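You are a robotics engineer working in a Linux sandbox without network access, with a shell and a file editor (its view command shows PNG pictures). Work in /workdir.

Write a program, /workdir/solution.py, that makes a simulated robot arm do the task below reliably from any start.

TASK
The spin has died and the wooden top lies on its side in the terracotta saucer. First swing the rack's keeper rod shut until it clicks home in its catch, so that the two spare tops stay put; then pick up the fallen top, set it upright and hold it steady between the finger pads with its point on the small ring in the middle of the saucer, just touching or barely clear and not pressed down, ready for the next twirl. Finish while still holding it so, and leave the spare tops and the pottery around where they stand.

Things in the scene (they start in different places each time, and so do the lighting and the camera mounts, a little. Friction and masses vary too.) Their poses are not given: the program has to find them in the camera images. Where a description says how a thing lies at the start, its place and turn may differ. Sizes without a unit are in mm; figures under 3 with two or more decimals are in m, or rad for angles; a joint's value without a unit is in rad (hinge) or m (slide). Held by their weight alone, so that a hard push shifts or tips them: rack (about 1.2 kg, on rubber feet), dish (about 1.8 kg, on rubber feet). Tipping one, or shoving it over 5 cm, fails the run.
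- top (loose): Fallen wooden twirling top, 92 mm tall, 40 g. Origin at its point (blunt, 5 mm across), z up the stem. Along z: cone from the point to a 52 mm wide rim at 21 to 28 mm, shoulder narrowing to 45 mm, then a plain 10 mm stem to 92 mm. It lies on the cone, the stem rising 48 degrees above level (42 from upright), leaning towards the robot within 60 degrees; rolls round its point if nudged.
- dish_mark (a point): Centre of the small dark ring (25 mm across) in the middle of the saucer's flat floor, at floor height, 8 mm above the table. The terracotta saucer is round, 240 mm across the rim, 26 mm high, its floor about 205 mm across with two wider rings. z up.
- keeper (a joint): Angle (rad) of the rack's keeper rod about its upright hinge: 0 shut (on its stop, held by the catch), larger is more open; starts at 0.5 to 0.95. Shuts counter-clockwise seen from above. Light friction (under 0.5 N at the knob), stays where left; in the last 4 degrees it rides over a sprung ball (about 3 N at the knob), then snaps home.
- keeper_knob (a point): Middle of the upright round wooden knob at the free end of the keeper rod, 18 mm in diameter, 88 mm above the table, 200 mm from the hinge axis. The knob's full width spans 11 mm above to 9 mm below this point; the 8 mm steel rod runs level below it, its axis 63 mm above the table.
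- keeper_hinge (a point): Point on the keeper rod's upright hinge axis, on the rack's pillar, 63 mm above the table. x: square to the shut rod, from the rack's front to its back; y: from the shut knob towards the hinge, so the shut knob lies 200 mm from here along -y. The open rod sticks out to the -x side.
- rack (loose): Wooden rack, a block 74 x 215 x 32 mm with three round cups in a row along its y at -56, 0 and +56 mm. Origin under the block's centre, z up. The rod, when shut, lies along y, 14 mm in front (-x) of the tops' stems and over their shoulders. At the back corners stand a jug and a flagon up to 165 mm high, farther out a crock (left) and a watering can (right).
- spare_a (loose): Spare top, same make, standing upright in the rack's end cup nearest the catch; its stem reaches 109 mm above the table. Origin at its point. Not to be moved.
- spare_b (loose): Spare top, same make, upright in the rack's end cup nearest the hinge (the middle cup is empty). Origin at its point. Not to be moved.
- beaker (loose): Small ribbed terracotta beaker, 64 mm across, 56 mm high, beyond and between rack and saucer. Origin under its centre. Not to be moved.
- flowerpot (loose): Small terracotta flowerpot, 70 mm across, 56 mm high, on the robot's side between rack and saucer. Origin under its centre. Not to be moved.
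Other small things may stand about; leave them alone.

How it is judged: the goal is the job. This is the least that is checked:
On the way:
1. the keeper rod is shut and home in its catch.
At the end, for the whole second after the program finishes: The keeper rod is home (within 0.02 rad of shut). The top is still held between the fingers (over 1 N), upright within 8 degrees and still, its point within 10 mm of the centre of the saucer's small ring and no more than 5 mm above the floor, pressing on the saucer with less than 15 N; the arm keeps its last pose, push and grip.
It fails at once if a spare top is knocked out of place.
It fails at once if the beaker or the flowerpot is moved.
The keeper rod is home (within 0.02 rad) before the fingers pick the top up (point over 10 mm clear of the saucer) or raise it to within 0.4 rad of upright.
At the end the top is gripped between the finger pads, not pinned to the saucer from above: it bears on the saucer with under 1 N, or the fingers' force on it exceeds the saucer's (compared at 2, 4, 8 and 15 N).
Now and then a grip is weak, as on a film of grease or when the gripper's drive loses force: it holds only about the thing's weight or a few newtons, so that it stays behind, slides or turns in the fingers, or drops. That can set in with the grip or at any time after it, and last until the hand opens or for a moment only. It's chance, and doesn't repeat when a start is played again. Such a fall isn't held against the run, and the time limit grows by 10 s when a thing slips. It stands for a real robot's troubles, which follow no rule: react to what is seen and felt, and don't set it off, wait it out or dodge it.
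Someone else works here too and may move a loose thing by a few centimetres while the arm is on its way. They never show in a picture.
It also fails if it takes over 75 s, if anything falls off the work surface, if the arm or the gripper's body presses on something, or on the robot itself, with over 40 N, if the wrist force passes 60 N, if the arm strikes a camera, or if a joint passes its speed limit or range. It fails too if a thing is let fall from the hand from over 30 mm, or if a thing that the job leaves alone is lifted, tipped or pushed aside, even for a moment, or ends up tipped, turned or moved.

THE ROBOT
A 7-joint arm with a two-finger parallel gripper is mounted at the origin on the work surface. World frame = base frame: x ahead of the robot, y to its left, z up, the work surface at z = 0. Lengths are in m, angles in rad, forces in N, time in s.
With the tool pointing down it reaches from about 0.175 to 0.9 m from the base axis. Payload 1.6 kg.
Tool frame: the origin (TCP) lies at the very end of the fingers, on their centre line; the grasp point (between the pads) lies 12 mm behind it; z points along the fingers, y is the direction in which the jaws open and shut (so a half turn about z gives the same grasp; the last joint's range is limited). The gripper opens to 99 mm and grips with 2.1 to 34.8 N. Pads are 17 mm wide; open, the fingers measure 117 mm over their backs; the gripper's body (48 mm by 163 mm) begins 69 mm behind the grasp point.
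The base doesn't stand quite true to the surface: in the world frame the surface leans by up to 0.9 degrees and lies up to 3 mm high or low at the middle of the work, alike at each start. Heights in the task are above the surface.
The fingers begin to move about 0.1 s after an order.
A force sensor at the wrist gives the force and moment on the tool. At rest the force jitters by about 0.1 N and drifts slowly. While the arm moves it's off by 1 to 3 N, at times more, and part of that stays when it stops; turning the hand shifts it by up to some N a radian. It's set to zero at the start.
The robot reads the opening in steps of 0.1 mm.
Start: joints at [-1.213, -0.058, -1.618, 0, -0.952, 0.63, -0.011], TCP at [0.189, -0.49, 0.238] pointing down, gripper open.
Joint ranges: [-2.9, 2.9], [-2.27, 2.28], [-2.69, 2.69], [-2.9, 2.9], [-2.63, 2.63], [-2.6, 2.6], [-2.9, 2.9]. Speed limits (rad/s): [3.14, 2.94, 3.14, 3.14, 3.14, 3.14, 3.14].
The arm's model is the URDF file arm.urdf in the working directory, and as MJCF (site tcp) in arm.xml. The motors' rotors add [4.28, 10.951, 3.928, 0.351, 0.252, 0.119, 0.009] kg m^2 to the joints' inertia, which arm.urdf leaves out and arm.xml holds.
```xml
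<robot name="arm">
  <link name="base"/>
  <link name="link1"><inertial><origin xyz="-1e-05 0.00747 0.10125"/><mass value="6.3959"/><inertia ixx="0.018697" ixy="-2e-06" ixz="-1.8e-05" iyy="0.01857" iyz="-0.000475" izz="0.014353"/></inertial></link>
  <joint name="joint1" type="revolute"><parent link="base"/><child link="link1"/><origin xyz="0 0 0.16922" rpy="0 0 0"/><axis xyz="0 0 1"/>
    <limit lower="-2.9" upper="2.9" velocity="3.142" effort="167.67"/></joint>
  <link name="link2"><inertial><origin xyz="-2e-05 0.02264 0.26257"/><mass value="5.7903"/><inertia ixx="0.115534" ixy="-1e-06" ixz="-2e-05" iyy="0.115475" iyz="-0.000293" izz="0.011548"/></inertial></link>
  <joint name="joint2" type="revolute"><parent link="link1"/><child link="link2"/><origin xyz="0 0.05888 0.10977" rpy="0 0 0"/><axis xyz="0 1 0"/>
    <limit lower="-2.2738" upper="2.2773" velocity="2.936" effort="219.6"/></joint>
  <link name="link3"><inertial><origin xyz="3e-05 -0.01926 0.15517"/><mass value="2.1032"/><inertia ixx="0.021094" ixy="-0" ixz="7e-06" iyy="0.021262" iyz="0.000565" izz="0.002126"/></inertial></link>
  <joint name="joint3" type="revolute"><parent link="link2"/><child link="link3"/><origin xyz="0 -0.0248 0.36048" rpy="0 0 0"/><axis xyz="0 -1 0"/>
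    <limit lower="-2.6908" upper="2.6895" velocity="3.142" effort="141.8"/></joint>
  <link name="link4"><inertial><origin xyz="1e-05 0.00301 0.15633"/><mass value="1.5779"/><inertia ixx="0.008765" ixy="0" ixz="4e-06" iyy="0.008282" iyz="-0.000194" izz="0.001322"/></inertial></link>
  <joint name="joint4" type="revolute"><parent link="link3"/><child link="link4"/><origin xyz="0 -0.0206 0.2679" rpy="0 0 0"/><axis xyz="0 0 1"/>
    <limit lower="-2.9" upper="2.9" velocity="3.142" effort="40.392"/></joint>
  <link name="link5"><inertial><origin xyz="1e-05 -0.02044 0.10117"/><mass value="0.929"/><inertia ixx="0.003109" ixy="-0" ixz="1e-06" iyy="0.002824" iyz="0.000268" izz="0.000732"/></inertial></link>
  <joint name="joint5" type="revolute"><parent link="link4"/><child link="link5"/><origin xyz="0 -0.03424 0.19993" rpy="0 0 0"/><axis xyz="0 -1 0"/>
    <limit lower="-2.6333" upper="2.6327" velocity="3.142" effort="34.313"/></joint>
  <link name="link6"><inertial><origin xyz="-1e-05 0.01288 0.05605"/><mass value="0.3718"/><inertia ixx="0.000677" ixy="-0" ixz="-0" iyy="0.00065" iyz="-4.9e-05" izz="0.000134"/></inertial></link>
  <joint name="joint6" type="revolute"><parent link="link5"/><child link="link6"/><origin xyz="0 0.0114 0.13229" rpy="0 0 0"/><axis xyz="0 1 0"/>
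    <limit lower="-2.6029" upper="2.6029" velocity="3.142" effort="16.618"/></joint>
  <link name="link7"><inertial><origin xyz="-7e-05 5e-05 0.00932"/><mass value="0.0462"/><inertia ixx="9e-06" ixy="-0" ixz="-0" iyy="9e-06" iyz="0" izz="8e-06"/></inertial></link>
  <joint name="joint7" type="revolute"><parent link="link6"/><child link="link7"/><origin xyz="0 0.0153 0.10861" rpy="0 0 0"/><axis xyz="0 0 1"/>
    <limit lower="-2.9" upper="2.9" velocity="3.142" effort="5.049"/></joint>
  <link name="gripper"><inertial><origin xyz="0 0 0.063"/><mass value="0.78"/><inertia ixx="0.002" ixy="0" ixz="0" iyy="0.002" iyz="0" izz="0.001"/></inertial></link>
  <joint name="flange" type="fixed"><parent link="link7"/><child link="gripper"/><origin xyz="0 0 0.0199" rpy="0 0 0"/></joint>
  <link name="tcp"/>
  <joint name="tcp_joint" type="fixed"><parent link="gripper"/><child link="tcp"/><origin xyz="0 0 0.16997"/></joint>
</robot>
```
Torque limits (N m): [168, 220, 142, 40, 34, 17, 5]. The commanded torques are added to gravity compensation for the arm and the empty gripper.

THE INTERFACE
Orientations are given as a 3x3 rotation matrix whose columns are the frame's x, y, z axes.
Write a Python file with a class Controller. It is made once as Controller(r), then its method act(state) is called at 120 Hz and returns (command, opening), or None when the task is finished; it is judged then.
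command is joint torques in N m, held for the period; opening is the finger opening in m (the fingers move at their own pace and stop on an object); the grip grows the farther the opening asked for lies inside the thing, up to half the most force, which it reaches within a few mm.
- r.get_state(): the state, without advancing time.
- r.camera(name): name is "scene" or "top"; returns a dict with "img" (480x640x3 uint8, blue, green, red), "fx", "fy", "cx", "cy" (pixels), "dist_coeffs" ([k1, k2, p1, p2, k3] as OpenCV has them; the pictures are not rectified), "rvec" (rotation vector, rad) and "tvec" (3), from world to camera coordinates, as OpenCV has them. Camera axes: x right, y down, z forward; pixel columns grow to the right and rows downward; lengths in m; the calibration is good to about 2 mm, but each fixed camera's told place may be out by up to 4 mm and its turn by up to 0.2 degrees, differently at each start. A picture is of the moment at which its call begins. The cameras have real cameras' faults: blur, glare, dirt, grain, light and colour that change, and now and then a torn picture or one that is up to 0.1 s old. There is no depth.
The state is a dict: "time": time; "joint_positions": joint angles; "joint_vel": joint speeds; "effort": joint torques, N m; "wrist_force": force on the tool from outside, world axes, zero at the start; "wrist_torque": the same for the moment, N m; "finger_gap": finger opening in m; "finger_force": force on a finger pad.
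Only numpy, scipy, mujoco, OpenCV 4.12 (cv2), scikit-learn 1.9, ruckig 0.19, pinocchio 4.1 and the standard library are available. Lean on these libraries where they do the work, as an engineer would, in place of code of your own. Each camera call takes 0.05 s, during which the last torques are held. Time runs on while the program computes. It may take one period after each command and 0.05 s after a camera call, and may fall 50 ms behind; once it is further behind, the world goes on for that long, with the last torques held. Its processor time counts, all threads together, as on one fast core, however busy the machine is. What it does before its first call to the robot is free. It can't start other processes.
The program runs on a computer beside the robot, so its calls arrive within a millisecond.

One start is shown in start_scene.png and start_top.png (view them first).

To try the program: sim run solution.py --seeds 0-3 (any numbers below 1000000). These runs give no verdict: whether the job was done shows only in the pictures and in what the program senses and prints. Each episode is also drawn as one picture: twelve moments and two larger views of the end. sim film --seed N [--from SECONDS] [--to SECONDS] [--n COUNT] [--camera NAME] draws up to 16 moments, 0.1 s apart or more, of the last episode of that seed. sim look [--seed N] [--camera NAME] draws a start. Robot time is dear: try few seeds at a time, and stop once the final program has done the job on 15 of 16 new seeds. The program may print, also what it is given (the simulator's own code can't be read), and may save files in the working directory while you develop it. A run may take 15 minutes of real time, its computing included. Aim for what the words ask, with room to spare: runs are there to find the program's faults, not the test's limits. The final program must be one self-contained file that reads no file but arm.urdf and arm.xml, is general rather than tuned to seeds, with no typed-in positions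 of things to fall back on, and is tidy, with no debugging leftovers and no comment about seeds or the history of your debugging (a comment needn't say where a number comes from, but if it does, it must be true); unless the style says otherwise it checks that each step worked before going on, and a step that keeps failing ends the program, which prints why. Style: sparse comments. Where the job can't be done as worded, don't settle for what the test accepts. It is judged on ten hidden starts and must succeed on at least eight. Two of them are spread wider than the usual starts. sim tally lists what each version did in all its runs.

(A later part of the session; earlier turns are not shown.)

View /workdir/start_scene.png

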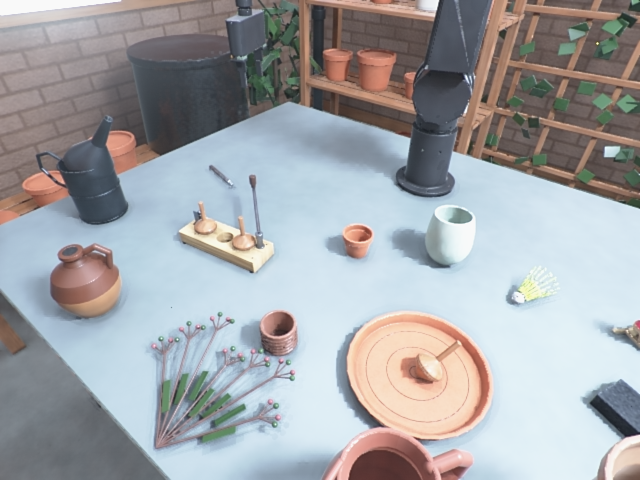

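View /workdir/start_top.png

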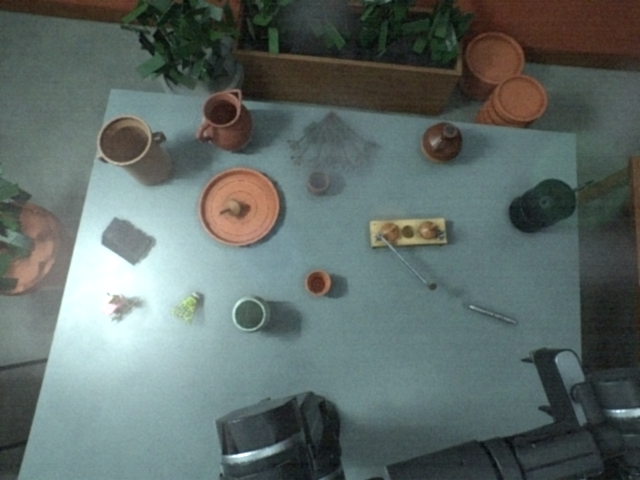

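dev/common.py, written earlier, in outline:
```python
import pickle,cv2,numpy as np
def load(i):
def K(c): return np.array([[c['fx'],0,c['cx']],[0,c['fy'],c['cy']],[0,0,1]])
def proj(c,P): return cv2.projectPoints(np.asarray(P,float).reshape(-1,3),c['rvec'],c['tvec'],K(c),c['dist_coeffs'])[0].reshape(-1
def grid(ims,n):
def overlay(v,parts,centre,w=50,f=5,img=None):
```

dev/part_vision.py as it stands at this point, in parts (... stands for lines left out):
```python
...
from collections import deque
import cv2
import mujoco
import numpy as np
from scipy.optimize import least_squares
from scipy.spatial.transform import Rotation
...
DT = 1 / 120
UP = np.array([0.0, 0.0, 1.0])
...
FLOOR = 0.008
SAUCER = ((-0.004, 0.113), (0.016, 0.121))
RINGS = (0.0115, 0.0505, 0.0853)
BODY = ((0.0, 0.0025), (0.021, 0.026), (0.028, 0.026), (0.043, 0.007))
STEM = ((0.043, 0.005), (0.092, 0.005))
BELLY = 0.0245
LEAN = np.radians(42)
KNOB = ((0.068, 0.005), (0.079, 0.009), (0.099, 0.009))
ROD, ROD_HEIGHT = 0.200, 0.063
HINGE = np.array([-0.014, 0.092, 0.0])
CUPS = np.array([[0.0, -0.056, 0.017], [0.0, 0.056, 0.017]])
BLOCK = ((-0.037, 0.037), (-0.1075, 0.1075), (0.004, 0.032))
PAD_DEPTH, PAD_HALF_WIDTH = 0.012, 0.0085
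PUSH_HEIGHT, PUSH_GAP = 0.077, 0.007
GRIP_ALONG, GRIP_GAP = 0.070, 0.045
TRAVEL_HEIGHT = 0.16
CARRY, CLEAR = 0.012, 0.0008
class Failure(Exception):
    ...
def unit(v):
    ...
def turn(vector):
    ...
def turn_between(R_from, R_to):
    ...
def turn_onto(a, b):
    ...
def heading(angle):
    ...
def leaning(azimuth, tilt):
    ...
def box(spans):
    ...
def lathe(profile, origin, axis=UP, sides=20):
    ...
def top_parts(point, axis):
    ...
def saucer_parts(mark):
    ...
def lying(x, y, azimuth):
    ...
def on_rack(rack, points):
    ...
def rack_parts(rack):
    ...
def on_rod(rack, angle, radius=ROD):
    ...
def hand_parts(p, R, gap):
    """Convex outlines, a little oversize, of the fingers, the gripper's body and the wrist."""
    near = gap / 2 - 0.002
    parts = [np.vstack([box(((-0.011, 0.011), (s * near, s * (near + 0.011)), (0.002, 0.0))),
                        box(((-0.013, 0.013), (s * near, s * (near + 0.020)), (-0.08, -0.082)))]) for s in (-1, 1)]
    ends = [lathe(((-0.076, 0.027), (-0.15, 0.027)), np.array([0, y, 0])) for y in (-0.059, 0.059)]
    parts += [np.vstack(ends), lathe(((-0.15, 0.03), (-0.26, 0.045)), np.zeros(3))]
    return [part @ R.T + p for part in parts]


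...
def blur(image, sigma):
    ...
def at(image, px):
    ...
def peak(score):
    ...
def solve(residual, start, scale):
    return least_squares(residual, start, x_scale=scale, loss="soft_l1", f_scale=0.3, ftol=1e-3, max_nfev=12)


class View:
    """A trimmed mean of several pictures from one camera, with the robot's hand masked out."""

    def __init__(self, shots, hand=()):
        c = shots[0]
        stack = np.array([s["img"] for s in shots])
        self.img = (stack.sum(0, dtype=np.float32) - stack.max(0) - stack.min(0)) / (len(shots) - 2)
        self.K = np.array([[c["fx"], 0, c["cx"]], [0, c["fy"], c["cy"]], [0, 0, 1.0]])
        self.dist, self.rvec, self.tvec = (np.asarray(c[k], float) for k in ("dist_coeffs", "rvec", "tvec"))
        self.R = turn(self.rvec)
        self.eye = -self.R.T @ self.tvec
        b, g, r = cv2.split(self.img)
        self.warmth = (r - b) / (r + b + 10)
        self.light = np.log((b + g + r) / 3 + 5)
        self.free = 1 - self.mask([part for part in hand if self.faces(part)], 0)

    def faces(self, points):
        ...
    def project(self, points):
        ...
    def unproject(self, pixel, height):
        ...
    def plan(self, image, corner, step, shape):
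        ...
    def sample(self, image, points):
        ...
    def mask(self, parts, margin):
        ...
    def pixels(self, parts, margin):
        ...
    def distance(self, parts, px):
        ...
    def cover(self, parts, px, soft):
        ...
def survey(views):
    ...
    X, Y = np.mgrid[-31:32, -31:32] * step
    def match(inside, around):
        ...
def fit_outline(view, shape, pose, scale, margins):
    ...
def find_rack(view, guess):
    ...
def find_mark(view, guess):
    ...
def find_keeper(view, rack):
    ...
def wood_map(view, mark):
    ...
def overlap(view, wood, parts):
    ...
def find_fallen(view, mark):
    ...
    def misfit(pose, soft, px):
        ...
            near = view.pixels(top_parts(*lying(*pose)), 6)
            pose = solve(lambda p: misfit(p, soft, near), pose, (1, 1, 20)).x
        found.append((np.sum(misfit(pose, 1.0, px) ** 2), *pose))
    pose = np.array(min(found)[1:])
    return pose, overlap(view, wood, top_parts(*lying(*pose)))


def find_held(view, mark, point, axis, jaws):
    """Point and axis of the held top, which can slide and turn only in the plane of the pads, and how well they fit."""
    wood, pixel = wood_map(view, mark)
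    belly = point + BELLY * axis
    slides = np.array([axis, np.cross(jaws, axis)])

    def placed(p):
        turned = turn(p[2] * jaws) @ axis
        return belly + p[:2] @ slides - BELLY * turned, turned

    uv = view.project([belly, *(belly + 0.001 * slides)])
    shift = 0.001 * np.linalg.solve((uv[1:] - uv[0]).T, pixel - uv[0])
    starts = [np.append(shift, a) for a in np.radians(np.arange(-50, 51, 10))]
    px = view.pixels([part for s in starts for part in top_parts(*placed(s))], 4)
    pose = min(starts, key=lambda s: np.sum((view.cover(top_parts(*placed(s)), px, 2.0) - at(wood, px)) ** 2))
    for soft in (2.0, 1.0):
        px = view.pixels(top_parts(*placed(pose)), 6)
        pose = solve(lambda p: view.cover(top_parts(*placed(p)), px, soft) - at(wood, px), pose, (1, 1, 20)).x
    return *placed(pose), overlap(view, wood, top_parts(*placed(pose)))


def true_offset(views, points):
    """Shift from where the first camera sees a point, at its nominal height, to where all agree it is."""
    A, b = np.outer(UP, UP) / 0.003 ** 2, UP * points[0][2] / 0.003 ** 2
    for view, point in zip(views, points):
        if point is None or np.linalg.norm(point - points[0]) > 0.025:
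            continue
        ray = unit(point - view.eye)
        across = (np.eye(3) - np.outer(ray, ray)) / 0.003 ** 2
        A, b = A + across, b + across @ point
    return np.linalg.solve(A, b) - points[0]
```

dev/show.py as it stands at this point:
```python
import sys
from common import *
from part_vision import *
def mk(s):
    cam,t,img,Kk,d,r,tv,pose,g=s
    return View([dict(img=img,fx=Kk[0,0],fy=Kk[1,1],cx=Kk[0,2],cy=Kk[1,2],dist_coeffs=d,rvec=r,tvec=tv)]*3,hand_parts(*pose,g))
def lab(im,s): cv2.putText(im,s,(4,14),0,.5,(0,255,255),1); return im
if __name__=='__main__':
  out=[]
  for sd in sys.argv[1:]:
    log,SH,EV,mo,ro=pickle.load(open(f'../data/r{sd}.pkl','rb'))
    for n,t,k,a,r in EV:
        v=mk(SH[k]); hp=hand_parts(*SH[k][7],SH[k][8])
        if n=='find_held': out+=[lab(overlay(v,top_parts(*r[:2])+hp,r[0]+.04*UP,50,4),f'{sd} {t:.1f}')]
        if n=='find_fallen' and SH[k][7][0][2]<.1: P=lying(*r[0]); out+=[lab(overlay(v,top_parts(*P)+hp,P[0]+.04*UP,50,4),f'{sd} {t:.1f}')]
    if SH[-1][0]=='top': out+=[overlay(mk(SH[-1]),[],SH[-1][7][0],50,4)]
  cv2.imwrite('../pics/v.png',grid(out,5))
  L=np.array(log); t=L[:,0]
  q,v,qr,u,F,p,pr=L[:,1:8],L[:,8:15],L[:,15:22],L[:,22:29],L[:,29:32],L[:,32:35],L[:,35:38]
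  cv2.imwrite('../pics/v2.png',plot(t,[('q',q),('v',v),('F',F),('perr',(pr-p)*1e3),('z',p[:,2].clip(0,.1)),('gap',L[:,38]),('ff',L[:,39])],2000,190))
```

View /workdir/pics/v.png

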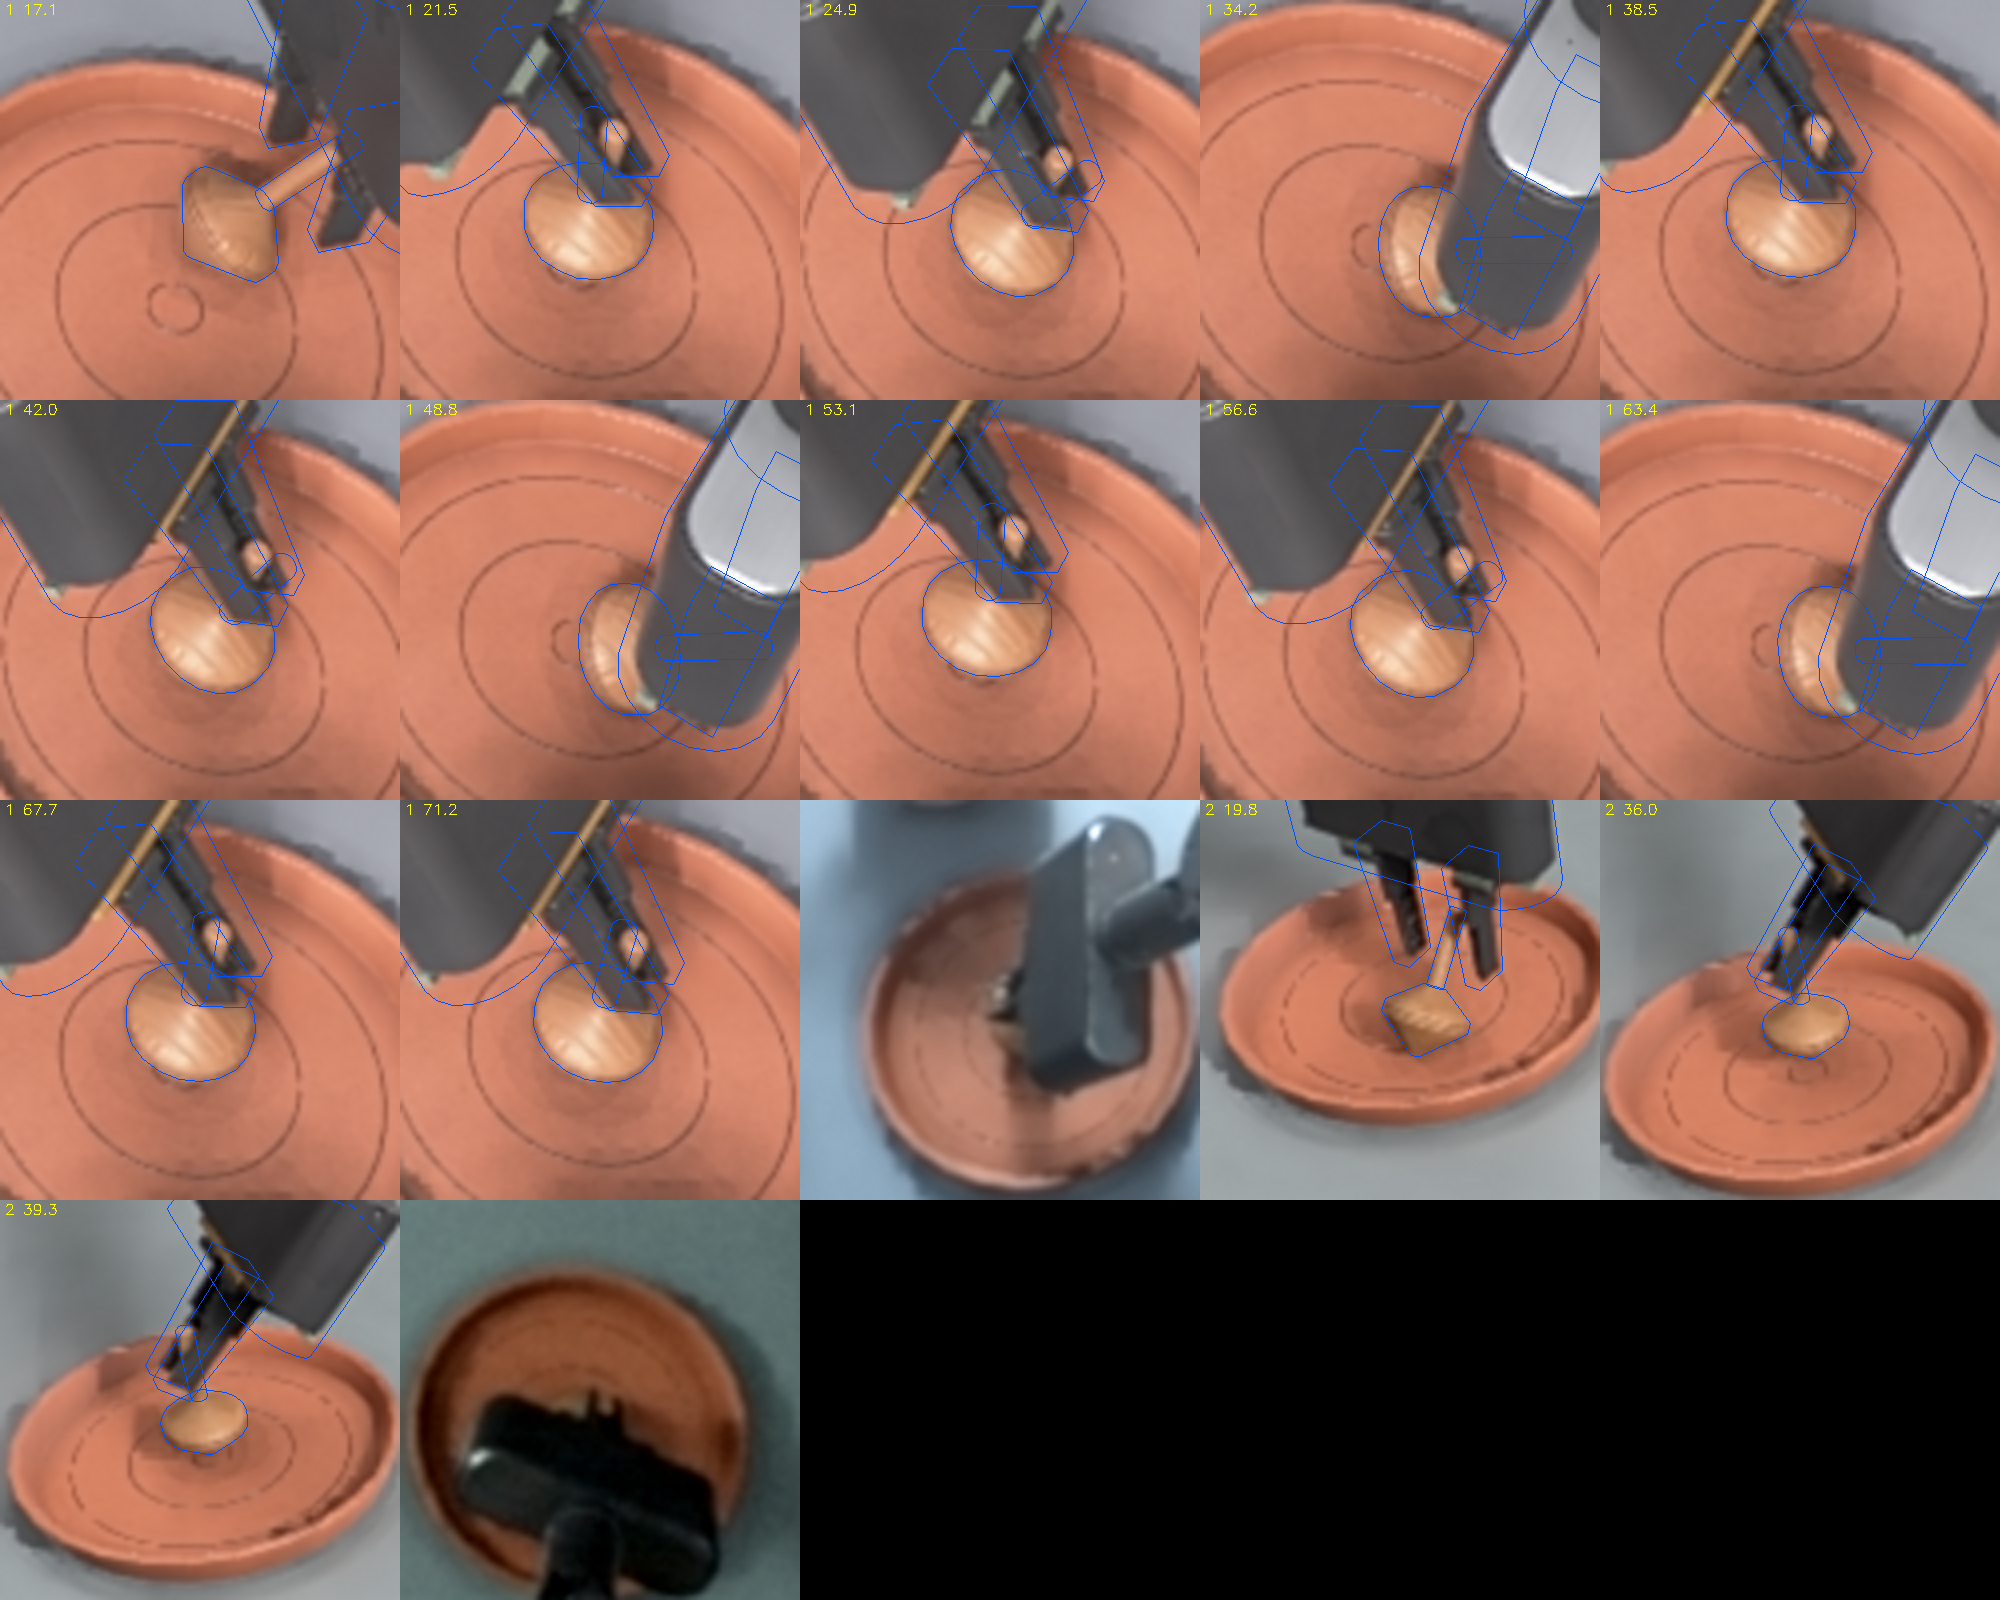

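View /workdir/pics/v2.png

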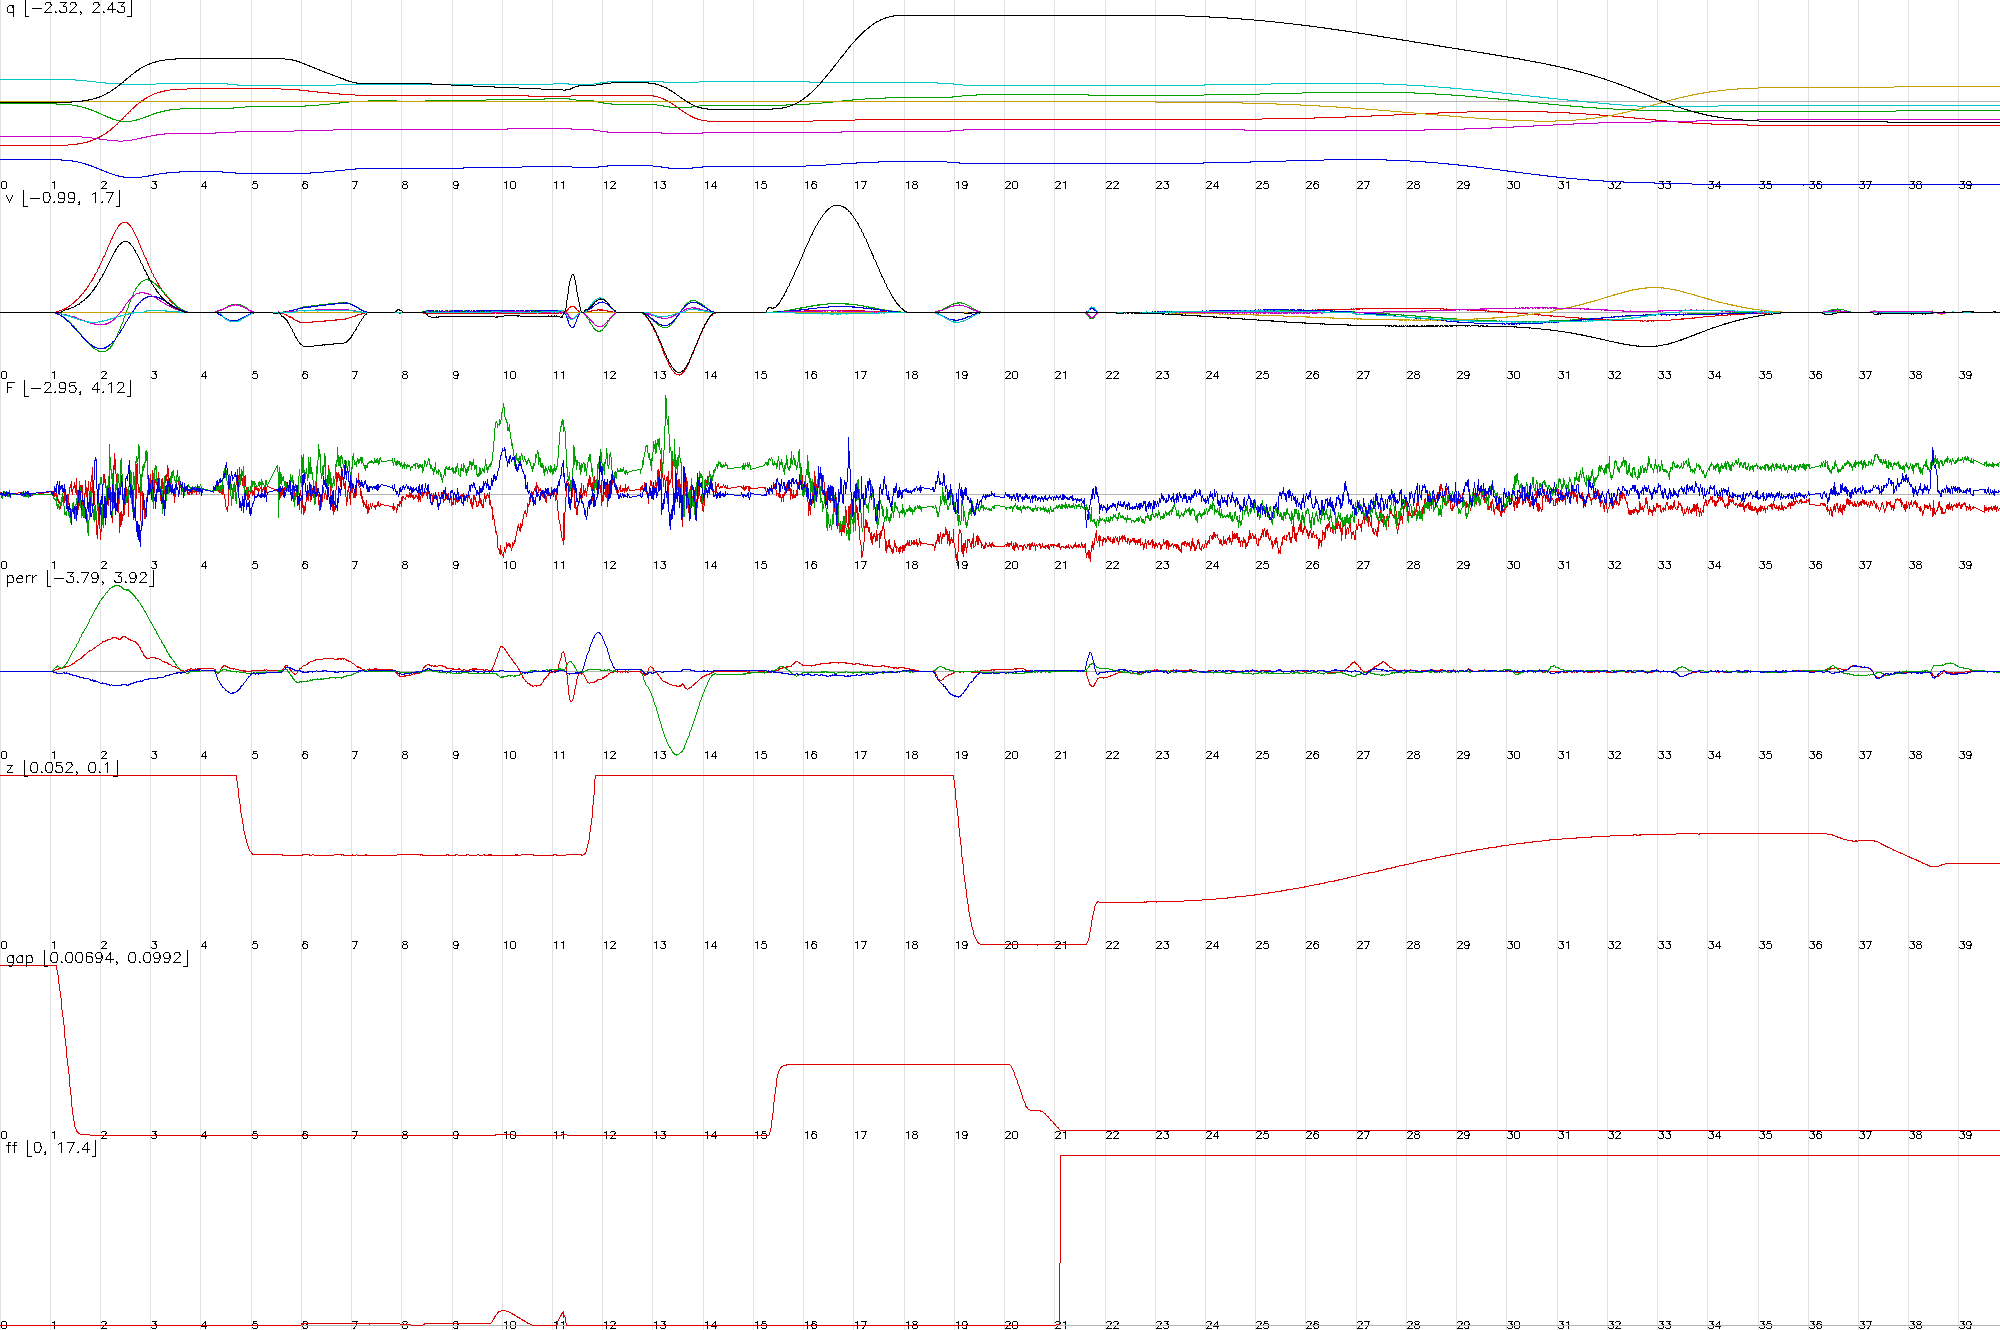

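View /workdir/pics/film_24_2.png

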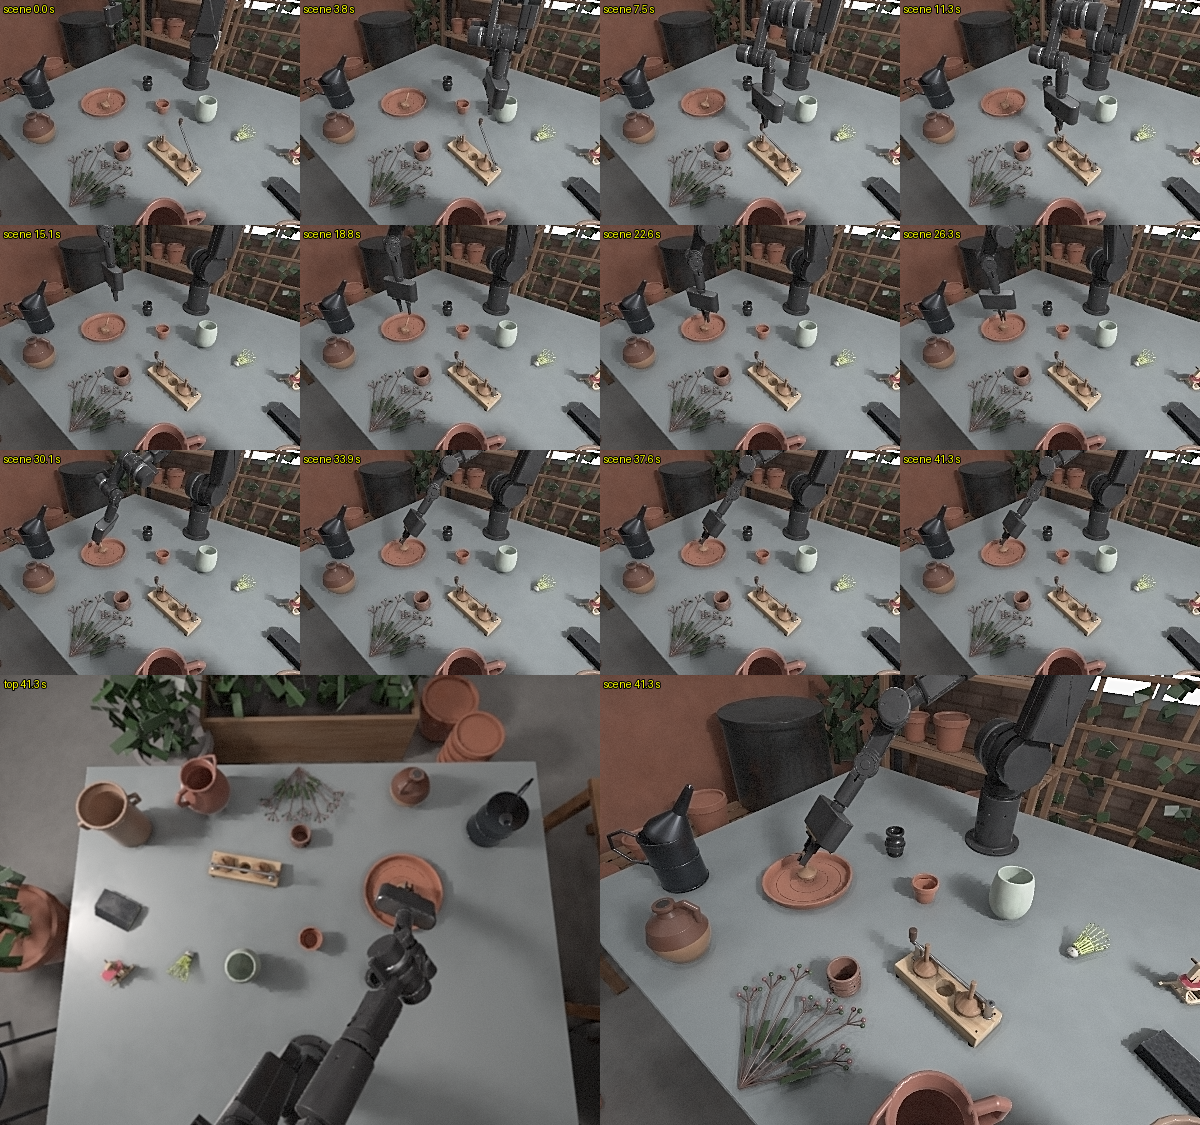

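```bash
cd /workdir; python3 - <<'E'
v=open('dev/part_vision.py').read()
v=v.replace('''        self.free = 1 - self.mask([part for part in hand if self.faces(part)], 0)
''','''        fingers, body = (self.mask([part for part in parts if self.faces(part)], 0) for parts in hand)
        self.free = 1 - (body | fingers & (blur(self.warmth, 0.6) < 0.13))
''').replace("def __init__(self, shots, hand=()):","def __init__(self, shots, hand=((), ())):")
v=v.replace('''    parts = [np.vstack([box(((-0.011, 0.011), (s * near, s * (near + 0.011)), (0.002, 0.0))),
                        box(((-0.013, 0.013), (s * near, s * (near + 0.020)), (-0.08, -0.082)))]) for s in (-1, 1)]
''','''    fingers = [np.vstack([box(((-0.012, 0.012), (s * near, s * (near + 0.012)), (0.003, 0.0))),
                          box(((-0.014, 0.014), (s * near, s * (near + 0.020)), (-0.08, -0.082)))]) for s in (-1, 1)]
''').replace('''    parts += [np.vstack(ends), lathe(((-0.15, 0.03), (-0.26, 0.045)), np.zeros(3))]
    return [part @ R.T + p for part in parts]
''','''    body = [np.vstack(ends), lathe(((-0.15, 0.03), (-0.26, 0.045)), np.zeros(3))]
    return [[part @ R.T + p for part in parts] for parts in (fingers, body)]
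''').replace("of the fingers, the gripper's body and the wrist.","of the fingers and of the gripper's body and wrist.").replace("near = gap / 2 - 0.002","near = gap / 2 - 0.005")
a=v.index('def find_held'); b=v.index('def true_offset')
v=v[:a]+'''def find_held(view, mark, point, axis, jaws):
    """Point and axis of the held top, which can slide and turn only in the plane of the pads, and how well they fit."""
    wood, pixel = wood_map(view, mark)
    slides = np.array([axis, np.cross(jaws, axis)])
    grip, lever = point + GRIP_ALONG * axis, GRIP_ALONG - BELLY

    def placed(p):
        turned = turn(p[2] * jaws) @ axis
        return grip + p[:2] @ slides - GRIP_ALONG * turned, turned

    def misfit(p, soft, px):
        stays_in_pads = np.full(9, p[1] / 0.012)
        return np.append(view.cover(top_parts(*placed(p)), px, soft) - at(wood, px), stays_in_pads)

    uv = view.project([grip - lever * axis, *(grip - lever * axis + 0.001 * slides)])
    shift = 0.001 * np.linalg.solve((uv[1:] - uv[0]).T, pixel - uv[0])
    starts = [np.append(shift + lever * np.array([np.cos(a) - 1, np.sin(a)]), a) for a in np.radians(np.arange(-60, 61, 6))]
    px = view.pixels([part for s in starts for part in top_parts(*placed(s))], 4)
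    pose = min(starts, key=lambda s: np.sum(misfit(s, 2.0, px) ** 2))
    for soft in (2.0, 1.0):
        px = view.pixels(top_parts(*placed(pose)), 6)
        pose = solve(lambda p: misfit(p, soft, px), pose, (1, 1, 20)).x
    return *placed(pose), overlap(view, wood, top_parts(*placed(pose)))


'''+v[b:]
open('dev/part_vision.py','w').write(v)
s=open('dev/show.py').read().replace("hp=hand_parts(*SH[k][7],SH[k][8])","hp=[]"); open('dev/show.py','w').write(s)
E
cd dev; cat > t6.py <<'E'
from show import *
np.set_printoptions(precision=4,suppress=True,linewidth=200)
out=[]
for sd in sys.argv[1:]:
    log,SH,EV,mo,ro=pickle.load(open(f'../data/r{sd}.pkl','rb'))
    for n,t,k,a,r in EV:
        if n!='find_held': continue
        v=mk(SH[k]); r2=find_held(v,*a); j=a[3]; s=np.cross(j,a[2])
        d=r2[0]+.07*r2[1]-a[1]-.07*a[2]
        print(sd,t,'tilt',np.degrees(r2[1]@np.cross(j,UP)).round(1),'exp',np.degrees(a[2]@np.cross(j,UP)).round(1),'slide',np.round([d@a[2]*1e3,d@s*1e3],1),round(r2[2],2))
        w=wood_map(v,a[0])[0]
        out+=[lab(overlay(v,top_parts(*r2[:2]),r[0]+.05*UP,32,5),f'{sd} {t:.1f}'),overlay(v,top_parts(*r2[:2]),r[0]+.05*UP,32,5,np.where(v.free,w,.4))]
cv2.imwrite('../pics/v.png',grid(out,6))
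E
python3 t6.py 1 2
python3 - <<'E'
from common import *
ims=[]
for sd,a,b in ((2,36.8,39.2),(1,68.5,71),(1,39.3,41.8)):
    L=np.array(pickle.load(open(f'../data/r{sd}.pkl','rb'))[0]); L=L[(L[:,0]>a)&(L[:,0]<b)]
    ims.append(plot(L[:,0],[('F',L[:,29:32]-L[:20,29:32].mean(0)),('z',1e3*(L[:,[34,37]]-L[:,34].min()).clip(-3,3))],1400,200))
cv2.imwrite('../pics/v2.png',np.vstack(ims))
E
```

View /workdir/pics/v.png

View /workdir/pics/v2.png

```text
1 21.475 tilt -1.3 exp -0.0 slide [-1.6 -0.6] 0.89
1 24.9 tilt -8.9 exp -0.0 slide [-1.2 -6.9] 0.92
1 38.5167 tilt 1.4 exp 0.0 slide [-2.5  0.3] 0.88
1 42.0167 tilt 8.1 exp 0.0 slide [-1.3  6.5] 0.9
1 53.1417 tilt 1.4 exp 0.0 slide [-2.6  0.3] 0.88
1 56.625 tilt 9.1 exp 0.0 slide [-1.3  7.1] 0.89
1 67.7333 tilt 1.6 exp 0.0 slide [-2.6  0.4] 0.9
1 71.2 tilt 5.4 exp 0.0 slide [-0.8  4.4] 0.89
2 36.05 tilt 1.0 exp -0.0 slide [-0.9 -4. ] 0.92
2 39.3167 tilt 1.0 exp 0.0 slide [0.7 0.9] 0.92
```

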